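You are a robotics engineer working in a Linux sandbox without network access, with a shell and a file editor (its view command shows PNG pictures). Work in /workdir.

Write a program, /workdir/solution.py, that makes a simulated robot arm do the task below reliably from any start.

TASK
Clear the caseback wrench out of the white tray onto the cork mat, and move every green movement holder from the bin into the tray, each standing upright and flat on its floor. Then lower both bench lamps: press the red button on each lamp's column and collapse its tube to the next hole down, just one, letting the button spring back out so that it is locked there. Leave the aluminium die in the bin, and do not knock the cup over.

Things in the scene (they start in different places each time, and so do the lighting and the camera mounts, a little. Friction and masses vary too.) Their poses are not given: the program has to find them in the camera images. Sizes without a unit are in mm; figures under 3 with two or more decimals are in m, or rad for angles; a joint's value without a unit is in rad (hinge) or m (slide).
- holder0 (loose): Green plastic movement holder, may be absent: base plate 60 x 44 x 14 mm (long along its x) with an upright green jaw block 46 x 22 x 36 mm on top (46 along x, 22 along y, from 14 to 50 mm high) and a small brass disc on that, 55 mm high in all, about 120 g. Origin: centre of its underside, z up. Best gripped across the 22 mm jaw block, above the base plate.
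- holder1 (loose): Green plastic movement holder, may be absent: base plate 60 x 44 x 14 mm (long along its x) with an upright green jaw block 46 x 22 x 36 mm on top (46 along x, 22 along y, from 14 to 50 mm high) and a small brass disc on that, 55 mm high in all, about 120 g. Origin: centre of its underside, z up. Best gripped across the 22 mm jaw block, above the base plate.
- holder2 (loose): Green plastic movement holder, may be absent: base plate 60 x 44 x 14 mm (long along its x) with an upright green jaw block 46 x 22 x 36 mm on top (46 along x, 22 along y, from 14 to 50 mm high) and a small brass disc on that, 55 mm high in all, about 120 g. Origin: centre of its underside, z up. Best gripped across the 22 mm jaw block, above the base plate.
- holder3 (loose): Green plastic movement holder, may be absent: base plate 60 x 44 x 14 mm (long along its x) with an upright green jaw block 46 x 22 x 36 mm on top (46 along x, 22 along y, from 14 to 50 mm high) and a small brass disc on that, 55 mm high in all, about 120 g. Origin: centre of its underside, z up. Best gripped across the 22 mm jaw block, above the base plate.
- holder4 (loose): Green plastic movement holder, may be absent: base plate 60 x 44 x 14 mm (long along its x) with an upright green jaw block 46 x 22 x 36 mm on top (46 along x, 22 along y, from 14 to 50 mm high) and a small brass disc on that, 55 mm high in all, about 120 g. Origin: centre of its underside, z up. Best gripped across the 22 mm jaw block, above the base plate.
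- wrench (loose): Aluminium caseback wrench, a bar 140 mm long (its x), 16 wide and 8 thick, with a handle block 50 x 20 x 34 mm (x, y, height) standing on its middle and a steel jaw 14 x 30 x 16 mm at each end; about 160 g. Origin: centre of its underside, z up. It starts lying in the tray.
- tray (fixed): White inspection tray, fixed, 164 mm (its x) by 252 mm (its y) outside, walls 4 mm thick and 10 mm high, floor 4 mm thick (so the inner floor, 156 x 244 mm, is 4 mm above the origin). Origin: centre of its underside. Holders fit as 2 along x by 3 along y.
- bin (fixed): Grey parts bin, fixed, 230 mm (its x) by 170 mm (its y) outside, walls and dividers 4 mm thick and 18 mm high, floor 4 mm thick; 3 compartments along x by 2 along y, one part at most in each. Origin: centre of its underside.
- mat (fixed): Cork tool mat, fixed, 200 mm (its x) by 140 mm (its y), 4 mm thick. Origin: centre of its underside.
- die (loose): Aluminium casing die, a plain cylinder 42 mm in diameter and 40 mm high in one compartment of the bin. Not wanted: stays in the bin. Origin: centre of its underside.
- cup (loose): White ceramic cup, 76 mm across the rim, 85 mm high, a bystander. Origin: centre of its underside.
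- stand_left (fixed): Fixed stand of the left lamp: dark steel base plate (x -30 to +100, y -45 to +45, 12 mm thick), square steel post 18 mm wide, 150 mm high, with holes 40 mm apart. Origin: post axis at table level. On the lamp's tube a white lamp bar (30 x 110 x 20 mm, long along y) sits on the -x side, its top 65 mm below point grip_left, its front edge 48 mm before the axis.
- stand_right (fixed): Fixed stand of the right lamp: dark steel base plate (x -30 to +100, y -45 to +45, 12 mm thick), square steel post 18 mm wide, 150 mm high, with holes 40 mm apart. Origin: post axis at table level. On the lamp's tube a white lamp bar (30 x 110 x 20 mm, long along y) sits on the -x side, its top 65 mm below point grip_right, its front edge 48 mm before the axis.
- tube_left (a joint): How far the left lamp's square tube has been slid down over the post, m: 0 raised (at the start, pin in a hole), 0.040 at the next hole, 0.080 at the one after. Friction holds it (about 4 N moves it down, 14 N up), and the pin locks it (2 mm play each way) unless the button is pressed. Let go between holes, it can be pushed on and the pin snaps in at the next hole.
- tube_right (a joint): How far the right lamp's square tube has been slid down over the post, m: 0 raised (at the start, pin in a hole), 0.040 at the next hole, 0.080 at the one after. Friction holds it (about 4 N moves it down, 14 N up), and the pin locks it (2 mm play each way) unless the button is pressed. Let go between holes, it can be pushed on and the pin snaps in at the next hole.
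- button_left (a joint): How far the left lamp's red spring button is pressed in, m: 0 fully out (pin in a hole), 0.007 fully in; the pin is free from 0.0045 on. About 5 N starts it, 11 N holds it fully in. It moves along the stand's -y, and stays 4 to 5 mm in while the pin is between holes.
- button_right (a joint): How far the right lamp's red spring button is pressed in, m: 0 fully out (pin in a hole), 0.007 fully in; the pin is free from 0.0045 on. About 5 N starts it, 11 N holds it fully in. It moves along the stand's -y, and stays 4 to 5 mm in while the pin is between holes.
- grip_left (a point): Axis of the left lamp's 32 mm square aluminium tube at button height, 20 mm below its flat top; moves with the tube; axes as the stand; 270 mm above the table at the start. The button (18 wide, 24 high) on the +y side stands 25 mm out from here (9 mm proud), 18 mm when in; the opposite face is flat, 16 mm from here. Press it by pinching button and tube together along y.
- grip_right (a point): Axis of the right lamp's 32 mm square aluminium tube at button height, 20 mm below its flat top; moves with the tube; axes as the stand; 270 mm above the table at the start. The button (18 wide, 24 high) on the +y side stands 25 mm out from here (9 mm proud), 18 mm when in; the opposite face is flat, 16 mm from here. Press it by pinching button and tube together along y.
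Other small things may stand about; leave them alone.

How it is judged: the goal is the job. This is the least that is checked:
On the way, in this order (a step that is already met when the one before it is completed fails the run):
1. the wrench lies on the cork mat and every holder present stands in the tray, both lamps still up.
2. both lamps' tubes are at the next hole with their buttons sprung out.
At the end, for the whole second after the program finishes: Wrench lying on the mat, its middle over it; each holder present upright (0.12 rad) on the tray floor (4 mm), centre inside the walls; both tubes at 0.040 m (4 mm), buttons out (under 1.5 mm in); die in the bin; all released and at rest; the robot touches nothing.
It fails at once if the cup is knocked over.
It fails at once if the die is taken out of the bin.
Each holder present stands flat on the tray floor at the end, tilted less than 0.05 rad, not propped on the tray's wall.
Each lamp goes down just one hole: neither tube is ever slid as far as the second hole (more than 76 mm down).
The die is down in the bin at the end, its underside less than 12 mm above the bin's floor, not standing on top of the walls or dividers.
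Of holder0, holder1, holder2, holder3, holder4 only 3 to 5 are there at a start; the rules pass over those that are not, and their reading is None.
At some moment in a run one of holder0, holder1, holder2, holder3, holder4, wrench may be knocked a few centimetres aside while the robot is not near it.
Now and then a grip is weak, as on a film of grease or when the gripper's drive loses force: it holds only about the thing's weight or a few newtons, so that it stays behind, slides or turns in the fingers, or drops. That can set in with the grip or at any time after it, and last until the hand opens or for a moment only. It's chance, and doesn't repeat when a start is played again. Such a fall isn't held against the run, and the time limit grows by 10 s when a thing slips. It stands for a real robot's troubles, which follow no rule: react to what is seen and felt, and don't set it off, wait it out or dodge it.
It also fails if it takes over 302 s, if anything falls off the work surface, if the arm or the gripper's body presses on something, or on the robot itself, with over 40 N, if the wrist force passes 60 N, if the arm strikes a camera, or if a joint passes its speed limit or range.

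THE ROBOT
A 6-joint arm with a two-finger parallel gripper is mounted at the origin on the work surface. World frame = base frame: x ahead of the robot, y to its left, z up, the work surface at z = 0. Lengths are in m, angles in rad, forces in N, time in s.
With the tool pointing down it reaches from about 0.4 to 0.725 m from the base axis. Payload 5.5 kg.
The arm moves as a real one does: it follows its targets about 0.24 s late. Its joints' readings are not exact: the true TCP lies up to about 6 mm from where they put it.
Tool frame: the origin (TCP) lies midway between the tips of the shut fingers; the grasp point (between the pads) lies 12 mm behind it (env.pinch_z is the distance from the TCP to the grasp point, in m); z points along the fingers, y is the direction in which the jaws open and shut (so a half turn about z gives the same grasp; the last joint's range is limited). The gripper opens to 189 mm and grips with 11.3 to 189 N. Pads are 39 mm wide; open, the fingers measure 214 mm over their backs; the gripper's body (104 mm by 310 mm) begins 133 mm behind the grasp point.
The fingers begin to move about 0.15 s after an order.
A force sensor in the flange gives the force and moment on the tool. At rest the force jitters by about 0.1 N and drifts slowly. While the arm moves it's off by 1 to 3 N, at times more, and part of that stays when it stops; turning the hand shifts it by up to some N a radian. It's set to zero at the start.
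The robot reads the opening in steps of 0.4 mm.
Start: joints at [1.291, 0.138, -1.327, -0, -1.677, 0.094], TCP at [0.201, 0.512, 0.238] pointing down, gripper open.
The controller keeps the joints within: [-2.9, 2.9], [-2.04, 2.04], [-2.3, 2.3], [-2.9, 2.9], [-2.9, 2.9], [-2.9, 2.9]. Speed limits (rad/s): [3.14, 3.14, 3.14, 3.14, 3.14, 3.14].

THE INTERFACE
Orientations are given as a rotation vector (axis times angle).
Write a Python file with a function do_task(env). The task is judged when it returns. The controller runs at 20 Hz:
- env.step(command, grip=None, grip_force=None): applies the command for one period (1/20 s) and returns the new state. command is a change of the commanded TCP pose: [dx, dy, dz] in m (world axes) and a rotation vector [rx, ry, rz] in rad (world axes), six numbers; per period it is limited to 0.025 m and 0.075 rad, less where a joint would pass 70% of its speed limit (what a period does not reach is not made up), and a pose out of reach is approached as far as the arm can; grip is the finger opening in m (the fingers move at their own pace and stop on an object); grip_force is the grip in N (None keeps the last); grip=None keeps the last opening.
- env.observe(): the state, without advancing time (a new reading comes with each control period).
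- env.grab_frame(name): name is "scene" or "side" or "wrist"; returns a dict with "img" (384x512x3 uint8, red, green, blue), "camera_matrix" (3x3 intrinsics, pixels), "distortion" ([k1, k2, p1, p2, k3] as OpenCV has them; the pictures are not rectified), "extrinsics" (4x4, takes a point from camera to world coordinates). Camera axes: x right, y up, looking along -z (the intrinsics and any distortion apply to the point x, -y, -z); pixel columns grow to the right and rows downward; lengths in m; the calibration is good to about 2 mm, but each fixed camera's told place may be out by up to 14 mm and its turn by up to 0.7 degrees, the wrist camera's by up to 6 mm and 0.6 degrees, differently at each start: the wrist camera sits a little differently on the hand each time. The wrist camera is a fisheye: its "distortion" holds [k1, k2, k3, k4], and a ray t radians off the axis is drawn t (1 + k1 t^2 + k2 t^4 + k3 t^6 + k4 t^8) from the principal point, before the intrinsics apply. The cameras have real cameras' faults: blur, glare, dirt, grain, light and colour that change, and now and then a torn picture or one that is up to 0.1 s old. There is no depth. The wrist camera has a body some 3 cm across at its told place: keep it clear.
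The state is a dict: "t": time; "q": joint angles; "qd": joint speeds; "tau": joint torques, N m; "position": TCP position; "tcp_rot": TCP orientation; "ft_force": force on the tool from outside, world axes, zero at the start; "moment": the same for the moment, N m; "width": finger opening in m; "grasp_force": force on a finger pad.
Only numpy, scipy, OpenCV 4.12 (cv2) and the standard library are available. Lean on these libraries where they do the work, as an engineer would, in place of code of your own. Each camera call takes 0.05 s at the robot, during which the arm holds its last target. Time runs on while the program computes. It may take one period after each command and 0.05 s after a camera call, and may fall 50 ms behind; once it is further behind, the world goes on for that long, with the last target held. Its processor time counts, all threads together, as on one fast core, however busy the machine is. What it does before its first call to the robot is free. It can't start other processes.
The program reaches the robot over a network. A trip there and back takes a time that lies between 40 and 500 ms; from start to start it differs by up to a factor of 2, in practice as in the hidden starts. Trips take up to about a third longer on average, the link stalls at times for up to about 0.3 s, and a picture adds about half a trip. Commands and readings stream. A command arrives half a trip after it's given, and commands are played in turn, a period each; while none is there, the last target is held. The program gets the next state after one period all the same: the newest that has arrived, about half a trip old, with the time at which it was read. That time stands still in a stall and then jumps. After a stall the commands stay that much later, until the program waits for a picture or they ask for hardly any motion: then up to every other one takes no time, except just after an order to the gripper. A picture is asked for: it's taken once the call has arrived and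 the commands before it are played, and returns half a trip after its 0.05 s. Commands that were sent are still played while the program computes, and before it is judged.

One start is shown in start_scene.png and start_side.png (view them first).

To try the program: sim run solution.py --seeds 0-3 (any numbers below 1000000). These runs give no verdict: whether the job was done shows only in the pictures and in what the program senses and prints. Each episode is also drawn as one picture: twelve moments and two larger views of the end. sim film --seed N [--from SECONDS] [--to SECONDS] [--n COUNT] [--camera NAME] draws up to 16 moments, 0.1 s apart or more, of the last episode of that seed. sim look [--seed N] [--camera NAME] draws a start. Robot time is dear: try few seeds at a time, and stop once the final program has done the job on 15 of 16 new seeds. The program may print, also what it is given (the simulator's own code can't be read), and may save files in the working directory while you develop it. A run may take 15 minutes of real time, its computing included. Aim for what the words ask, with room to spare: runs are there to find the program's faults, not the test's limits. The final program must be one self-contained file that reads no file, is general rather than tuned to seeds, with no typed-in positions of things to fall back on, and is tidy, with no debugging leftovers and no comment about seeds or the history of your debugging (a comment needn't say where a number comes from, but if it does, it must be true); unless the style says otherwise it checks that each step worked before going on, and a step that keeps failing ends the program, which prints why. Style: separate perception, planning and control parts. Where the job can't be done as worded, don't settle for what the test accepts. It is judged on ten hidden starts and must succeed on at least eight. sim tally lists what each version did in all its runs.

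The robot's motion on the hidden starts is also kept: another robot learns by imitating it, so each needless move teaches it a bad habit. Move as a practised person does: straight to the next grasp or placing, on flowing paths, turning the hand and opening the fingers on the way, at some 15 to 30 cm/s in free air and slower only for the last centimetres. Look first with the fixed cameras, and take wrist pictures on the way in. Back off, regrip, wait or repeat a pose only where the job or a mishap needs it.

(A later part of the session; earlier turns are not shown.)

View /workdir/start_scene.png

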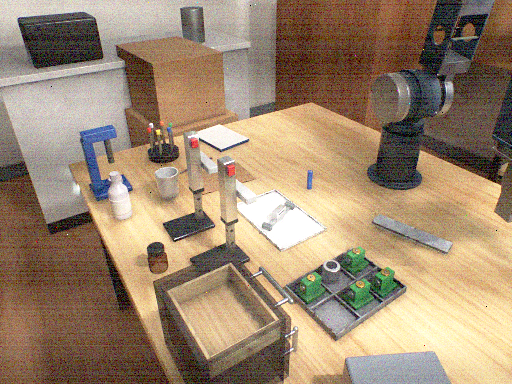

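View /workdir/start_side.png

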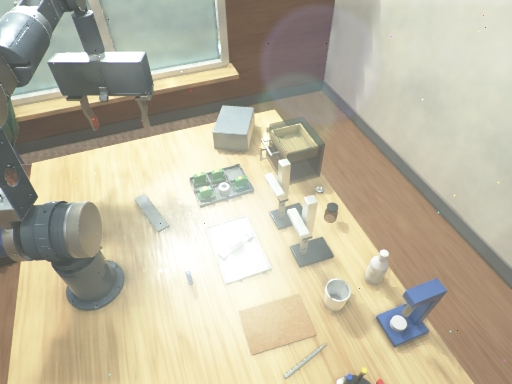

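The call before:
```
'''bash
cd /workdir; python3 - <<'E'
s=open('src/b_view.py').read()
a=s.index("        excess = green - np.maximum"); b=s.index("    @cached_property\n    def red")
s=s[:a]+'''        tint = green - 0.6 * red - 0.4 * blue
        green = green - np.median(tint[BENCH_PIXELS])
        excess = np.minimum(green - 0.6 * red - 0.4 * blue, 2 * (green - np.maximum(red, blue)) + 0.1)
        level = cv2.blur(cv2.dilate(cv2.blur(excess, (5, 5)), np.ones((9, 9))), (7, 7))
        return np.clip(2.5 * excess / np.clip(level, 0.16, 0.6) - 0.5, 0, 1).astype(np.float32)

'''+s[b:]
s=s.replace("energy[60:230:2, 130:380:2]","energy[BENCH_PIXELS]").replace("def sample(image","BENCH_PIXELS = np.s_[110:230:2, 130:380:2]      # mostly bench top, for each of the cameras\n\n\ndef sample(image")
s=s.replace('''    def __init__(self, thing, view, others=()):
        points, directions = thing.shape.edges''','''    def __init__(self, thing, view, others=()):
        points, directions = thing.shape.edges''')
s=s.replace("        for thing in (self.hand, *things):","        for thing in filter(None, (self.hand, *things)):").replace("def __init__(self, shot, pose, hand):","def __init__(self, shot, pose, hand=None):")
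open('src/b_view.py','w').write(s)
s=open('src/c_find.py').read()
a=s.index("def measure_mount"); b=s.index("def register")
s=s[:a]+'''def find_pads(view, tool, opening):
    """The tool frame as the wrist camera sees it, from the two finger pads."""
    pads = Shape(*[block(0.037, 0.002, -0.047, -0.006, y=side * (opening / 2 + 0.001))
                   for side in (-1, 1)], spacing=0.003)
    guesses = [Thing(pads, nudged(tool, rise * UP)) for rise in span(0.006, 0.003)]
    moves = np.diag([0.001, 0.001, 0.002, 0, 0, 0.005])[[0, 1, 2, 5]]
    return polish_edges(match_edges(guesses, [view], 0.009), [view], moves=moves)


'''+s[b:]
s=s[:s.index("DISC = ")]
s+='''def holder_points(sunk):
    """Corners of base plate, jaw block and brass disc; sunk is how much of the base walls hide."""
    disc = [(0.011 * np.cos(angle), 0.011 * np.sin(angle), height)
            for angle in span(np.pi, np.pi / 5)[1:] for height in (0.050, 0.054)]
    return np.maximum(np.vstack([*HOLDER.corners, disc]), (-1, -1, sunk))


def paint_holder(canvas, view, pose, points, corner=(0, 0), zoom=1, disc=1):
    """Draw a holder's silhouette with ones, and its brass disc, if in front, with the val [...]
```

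```text
data/s0.pkl True 1.37 [L(685.8,17.1,0 y-0.19 t0.00|0.36) L(680.6,-162.0,0 y-0.04 t0.00|0.46) B(507.6,304.0,0 y0.07 t0.00|0.45) T(487.4,-46.9,0 y-0.12 t0.00|0.63) M(492.1,-305.1,0 y-0.16 t0.00|0.50) W(479.6,-90.1,4 y0.63 t0.00|0.16) H(511.2,264.5,4 y0.09 t0.00|0.00) H(505.0,349.5,4 y0.05 t0.00|0.00) H(586.7,262.9,4 y0.06 t0.00|0.00) H(579.4,355.3,4 y0.06 t0.00|0.00)]
    ax1 [0.48, -0.09, 0.02, 0.634, 0.0, 0.0]->[0.492, -0.305, 0.02, -0.159, 0.0, 0.0] 3 3 0.15 0.02 0.01 1.6
    ax1 [0.587, 0.263, 0.031, 0.061, 0.0, 0.0]->[0.442, -0.118, 0.031, -0.121, 0.0, 0.0] 3 3 0.15 0.03 0.02 2.15
    ax1 [0.511, 0.264, 0.031, 0.092, 0.0, 0.0]->[0.514, -0.127, 0.031, -0.121, 0.0, 0.0] 3 3 0.15 0.03 0.02 2.1
    ax1 [0.579, 0.355, 0.031, 0.061, 0.0, 0.0]->[0.452, -0.043, 0.031, -0.121, 0.0, 0.0] 3 3 0.15 0.03 0.02 2.2
    ax1 [0.505, 0.349, 0.031, 0.049, 0.0, 0.0]->[0.523, -0.051, 0.031, -0.121, 0.0, 0.0] 3 3 0.15 0.02 0.02 2.15
data/s1.pkl True 1.18 [L(689.6,63.8,0 y-0.03 t0.00|0.43) L(679.3,-161.6,0 y-0.17 t0.00|0.58) B(501.6,278.9,0 y-0.02 t0.00|0.50) T(503.4,-3.1,0 y0.10 t0.00|0.62) M(508.9,-327.2,0 y0.01 t0.00|0.39) W(508.1,-29.2,4 y1.18 t0.00|0.31) H(430.3,327.3,4 y0.02 t0.00|0.00) H(503.5,318.3,4 y-0.03 t0.00|0.00) H(576.7,240.0,4 y-0.06 t0.00|0.00) H(579.1,315.5,4 y-0.05 t0.00|0.00)]
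    ax0 [0.508, -0.029, 0.024, -0.39, 0.0, 0.0]->[0.509, -0.327, 0.024, -1.562, 0.0, 0.0] 3 5 0.15 0.07 0.03 2.1
    ax1 [0.577, 0.24, 0.031, -0.061, 0.0, 0.0]->[0.475, -0.082, 0.031, 0.097, 0.0, 0.0] 3 3 0.15 0.03 0.05 1.95
    ax1 [0.579, 0.315, 0.031, -0.051, 0.0, 0.0]->[0.547, -0.075, 0.031, 0.097, 0.0, 0.0] 3 3 0.15 0.04 0.02 2.1
    ax1 [0.504, 0.318, 0.031, -0.026, 0.0, 0.0]->[0.468, -0.007, 0.031, 0.097, 0.0, 0.0] 3 3 0.15 0.04 0.02 1.9
    ax1 [0.43, 0.327, 0.031, 0.025, 0.0, 0.0]->[0.539, 0.0, 0.031, 0.097, 0.0, 0.0] 3 3 0.15 0.04 0.03 1.95
data/s2.pkl True 0.84 [L(695.1,76.1,0 y0.06 t0.00|0.41) L(703.4,-126.2,0 y-0.16 t0.00|0.58) B(519.2,312.1,0 y-0.12 t0.00|0.41) T(498.6,-23.2,0 y-0.11 t0.00|0.73) M(496.6,-292.2,0 y-0.09 t0.00|0.38) W(496.3,-21.0,4 y0.79 t0.00|0.25) H(440.8,287.6,4 y-0.09 t0.00|0.00) H(449.4,355.2,4 y-0.14 t0.00|0.00) H(588.2,263.3,4 y-0.09 t0.00|0.00)]
    ax1 [0.496, -0.021, 0.02, 0.793, 0.0, 0.0]->[0.497, -0.292, 0.02, -0.089, 0.0, 0.0] 3 3 0.15 0.02 0.01 1.75
    ax1 [0.588, 0.263, 0.031, -0.091, 0.0, 0.0]->[0.491, -0.099, 0.031, -0.107, 0.0, 0.0] 3 3 0.15 0.02 0.02 2.05
    ax1 [0.441, 0.288, 0.031, -0.09, 0.0, 0.0]->[0.499, -0.023, 0.031, -0.107, 0.0, 0.0] 3 3 0.15 0.02 0.01 1.85
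    ax1 [0.449, 0.355, 0.031, -0.138, 0.0, 0.0]->[0.507, 0.052, 0.031, -0.107, 0.0, 0.0] 3 3 0.15 0.02 0.02 1.85
data/s3.pkl True 0.79 [L(690.2,50.8,0 y0.20 t0.00|0.40) L(681.1,-151.0,0 y-0.11 t0.00|0.55) B(491.2,277.3,0 y-0.10 t0.00|0.41) T(488.5,-45.9,0 y-0.00 t0.00|0.49) M(517.3,-325.8,0 y-0.00 t0.00|0.61) W(483.6,10.9,4 y0.44 t0.00|0.23) H(414.8,245.4,4 y0.03 t0.00|0.00) H(420.9,328.0,4 y-0.07 t0.00|0.00) H(486.7,241.8,4 y-0.09 t0.00|0.00)]
    ax1 [0.484, 0.011, 0.02, 0.442, 0.0, 0.0]->[0.517, -0.326, 0.02, -0.003, 0.0, 0.0] 3 3 0.15 0.02 0.01 2.0
    ax1 [0.487, 0.242, 0.031, -0.087, 0.0, 0.0]->[0.488, -0.122, 0.031, -0.004, 0.0, 0.0] 3 3 0.15 0.02 0.02 2.0
    ax1 [0.415, 0.245, 0.031, 0.029, 0.0, 0.0]->[0.489, -0.046, 0.031, -0.004, 0.0, 0.0] 3 3 0.15 0.02 0.02 1.8
    ax1 [0.421, 0.328, 0.031, -0.068, 0.0, 0.0]->[0.489, 0.03, 0.031, -0.004, 0.0, 0.0] 3 3 0.15 0.02 0.02 1.8
data/s4.pkl True 0.85 [L(677.3,56.1,0 y-0.07 t0.00|0.34) L(686.7,-141.8,0 y0.06 t0.00|0.49) B(499.1,265.9,0 y-0.08 t0.00|0.49) T(498.3,-34.2,0 y-0.11 t0.00|0.43) M(512.0,-321.4,0 y-0.01 t0.00|0.33) W(506.0,18.1,4 y0.05 t0.00|0.15) H(420.5,234.4,4 y-0.01 t0.00|0.00) H(428.6,312.0,4 y-0.02 t0.00|0.00) H(496.2,230.4,4 y-0.16 t0.00|0.00) H(503.1,313.6,4 y-0.08 t0.00|0.00)]
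    ax1 [0.506, 0.018, 0.02, 0.051, 0.0, 0.0]->[0.512, -0.321, 0.02, -0.013, 0.0, 0.0] 3 3 0.15 0.02 0.01 2.0
    ax1 [0.496, 0.23, 0.031, -0.155, 0.0, 0.0]->[0.454, -0.106, 0.031, -0.107, 0.0, 0.0] 3 3 0.15 0.03 0.02 1.95
    ax1 [0.503, 0.314, 0.031, -0.078, 0.0, 0.0]->[0.526, -0.114, 0.031, -0.107, 0.0, 0.0] 3 3 0.15 0.04 0.03 2.2
    ax1 [0.421, 0.234, 0.031, -0.005, 0.0, 0.0]->[0.462, -0.03, 0.031, -0.107, 0.0, 0.0] 3 3 0.15 0.04 0.02 1.7
    ax1 [0.429, 0.312, 0.031, -0.022, 0.0, 0.0]->[0.534, -0.038, 0.031, -0.107, 0.0, 0.0] 3 3 0.15 0.04 0.02 2.0
data/v5.pkl True 1.06 [L(686.8,72.0,0 y0.17 t0.00|0.43) L(681.3,-165.2,0 y-0.22 t0.00|0.57) B(480.2,279.9,0 y-0.12 t0.00|0.54) T(502.5,-13.8,0 y-0.06 t0.00|0.48) M(468.8,-308.1,0 y-0.07 t0.00|0.46) W(504.0,-40.9,4 y0.12 t0.00|0.21) H(412.9,324.1,4 y-0.16 t0.00|0.00) H(476.2,237.0,4 y-0.09 t0.00|0.00) H(487.5,317.4,4 y-0.13 t0.00|0.00) H(551.7,233.9,4 y-0.10 t0.00|0.00) H(562.7,311.3,4 y-0.13 t0.00|0.00)]
    ax1 [0.504, -0.041, 0.02, 0.123, 0.0, 0.0]->[0.469, -0.308, 0.02, -0.065, 0.0, 0.0] 3 3 0.15 0.02 0.01 1.75
    ax1 [0.552, 0.234, 0.031, -0.101, 0.0, 0.0]->[0.462, -0.087, 0.031, -0.062, 0.0, 0.0] 3 3 0.15 0.03 0.02 1.9
    ax1 [0.476, 0.237, 0.031, -0.092, 0.0, 0.0]->[0.534, -0.092, 0.031, -0.062, 0.0, 0.0] 3 3 0.15 0.03 0.02 1.9
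    ax1 [0.563, 0.311, 0.031, -0.132, 0.0, 0.0]->[0.467, -0.012, 0.031, -0.062, 0.0, 0.0] 3 3 0.15 0.03 0.03 1.9
    ax1 [0.487, 0.317, 0.031, -0.134, 0.0, 0.0]->[0.538, -0.016, 0.031, -0.062, 0.0, 0.0] 3 3 0.15 0.04 0.03 1.9
    ax1 [0.413, 0.324, 0.031, -0.16, 0.0, 0.0]->[0.471, 0.064, 0.031, -0.062, 0.0, 0.0] 3 3 0.15 0.04 0.03 1.7
data/v6.pkl True 0.91 [L(684.4,77.3,0 y0.13 t0.00|0.39) L(681.5,-173.0,0 y-0.04 t0.00|0.51) B(539.5,296.0,0 y-0.06 t0.00|0.53) T(506.8,-33.1,0 y-0.04 t0.00|0.61) M(520.8,-324.0,0 y0.10 t0.00|0.43) W(505.7,-77.8,4 y0.57 t0.00|0.23) H(466.8,341.5,4 y-0.03 t0.00|0.00) H(538.1,262.4,4 y0.02 t0.00|0.00) H(541.8,335.0,4 y-0.03 t0.00|0.00) H(611.4,258.2,4 y0.03 t0.00|0.00)]
    ax1 [0.507, -0.077, 0.02, 0.572, -0.16, 0.0]->[0.523, -0.324, 0.02, 0.104, -0.16, 0.0] 3 3 0.15 0.02 0.01 1.7
    ax1 [0.616, 0.258, 0.032, 0.026, -0.4, 0.0]->[0.544, -0.111, 0.032, -0.04, -0.4, 0.0] 3 3 0.15 0.04 0.02 2.05
    ax1 [0.538, 0.262, 0.031, 0.017, 0.0, 0.0]->[0.468, -0.108, 0.031, -0.04, 0.0, 0.0] 3 3 0.15 0.03 0.02 2.05
    ax1 [0.542, 0.335, 0.031, -0.029, 0.0, 0.0]->[0.471, -0.032, 0.031, -0.04, 0.0, 0.0] 3 3 0.15 0.02 0.02 2.05
    ax1 [0.467, 0.342, 0.031, -0.027, 0.0, 0.0]->[0.543, -0.035, 0.031, -0.04, 0.0, 0.0] 3 3 0.15 0.02 0.02 2.05
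data/v7.pkl True 0.86 [L(672.5,52.4,0 y0.05 t0.00|0.40) L(686.7,-133.4,0 y0.25 t0.00|0.58) B(484.0,313.3,0 y0.09 t0.00|0.43) T(489.8,3.0,0 y-0.06 t0.00|0.60) M(509.7,-308.5,0 y-0.07 t0.00|0.35) W(484.6,-36.3,4 y0.08 t0.00|0.15) H(415.1,264.3,4 y0.13 t0.00|0.00) H(405.7,346.2,4 y0.07 t0.00|0.00) H(488.9,266.3,4 y0.12 t0.00|0.00) H(554.9,365.0,4 y0.16 t0.00|0.00)]
    ax1 [0.485, -0.036, 0.02, 0.08, 0.0, 0.0]->[0.51, -0.309, 0.02, -0.067, 0.0, 0.0] 3 3 0.15 0.02 0.01 1.75
    ax1 [0.489, 0.266, 0.031, 0.119, 0.0, 0.0]->[0.449, -0.071, 0.031, -0.064, 0.0, 0.0] 3 3 0.15 0.03 0.02 1.95
    ax1 [0.415, 0.264, 0.031, 0.131, 0.0, 0.0]->[0.521, -0.075, 0.031, -0.064, 0.0, 0.0] 3 3 0.15 0.03 0.02 2.0
    ax1 [0.555, 0.365, 0.031, 0.162, 0.0, 0.0]->[0.454, 0.005, 0.031, -0.064, 0.0, 0.0] 3 3 0.15 0.03 0.02 2.05
    ax1 [0.406, 0.346, 0.031, 0.075, 0.0, 0.0]->[0.526, 0.001, 0.031, -0.064, 0.0, 0.0] 3 3 0.15 0.03 0.02 2.0
data/v8.pkl True 0.87 [L(682.0,18.5,0 y-0.06 t0.00|0.42) L(678.1,-166.4,0 y0.06 t0.00|0.58) B(526.9,270.7,0 y-0.05 t0.00|0.48) T(493.9,-9.8,0 y0.06 t0.00|0.61) M(476.6,-326.3,0 y-0.09 t0.00|0.43) W(500.3,-51.6,4 y0.45 t0.00|0.11) H(451.3,226.6,4 y-0.00 t0.00|0.00) H(456.6,312.6,4 y-0.03 t0.00|0.00) H(526.8,225.9,4 y-0.05 t0.00|0.00) H(602.3,229.3,4 y-0.06 t0.00|0.00) H(605.1,307.8,4 y-0.03 t0.00|0.00)]
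    ax1 [0.5, -0.052, 0.02, 0.454, 0.0, 0.0]->[0.477, -0.326, 0.02, -0.087, 0.0, 0.0] 3 3 0.15 0.02 0.02 1.8
    ax1 [0.604, 0.229, 0.031, -0.057, -0.16, 0.0]->[0.465, -0.088, 0.031, 0.064, -0.16, -0.0] 3 3 0.15 0.04 0.02 1.95
    ax1 [0.527, 0.226, 0.031, -0.051, 0.0, 0.0]->[0.535, -0.083, 0.031, 0.064, 0.0, 0.0] 3 3 0.15 0.03 0.02 1.85
    ax1 [0.605, 0.308, 0.031, -0.03, 0.0, 0.0]->[0.458, -0.012, 0.031, 0.064, 0.0, 0.0] 3 3 0.15 0.03 0.02 1.95
    ax1 [0.451, 0.227, 0.031, -0.0, 0.0, 0.0]->[0.53, -0.007, 0.031, 0.064, 0.0, 0.0] 3 3 0.15 0.03 0.02 1.65
    ax1 [0.457, 0.313, 0.031, -0.032, 0.0, 0.0]->[0.453, 0.064, 0.031, 0.064, 0.0, 0.0] 3 3 0.15 0.03 0.02 1.65
```

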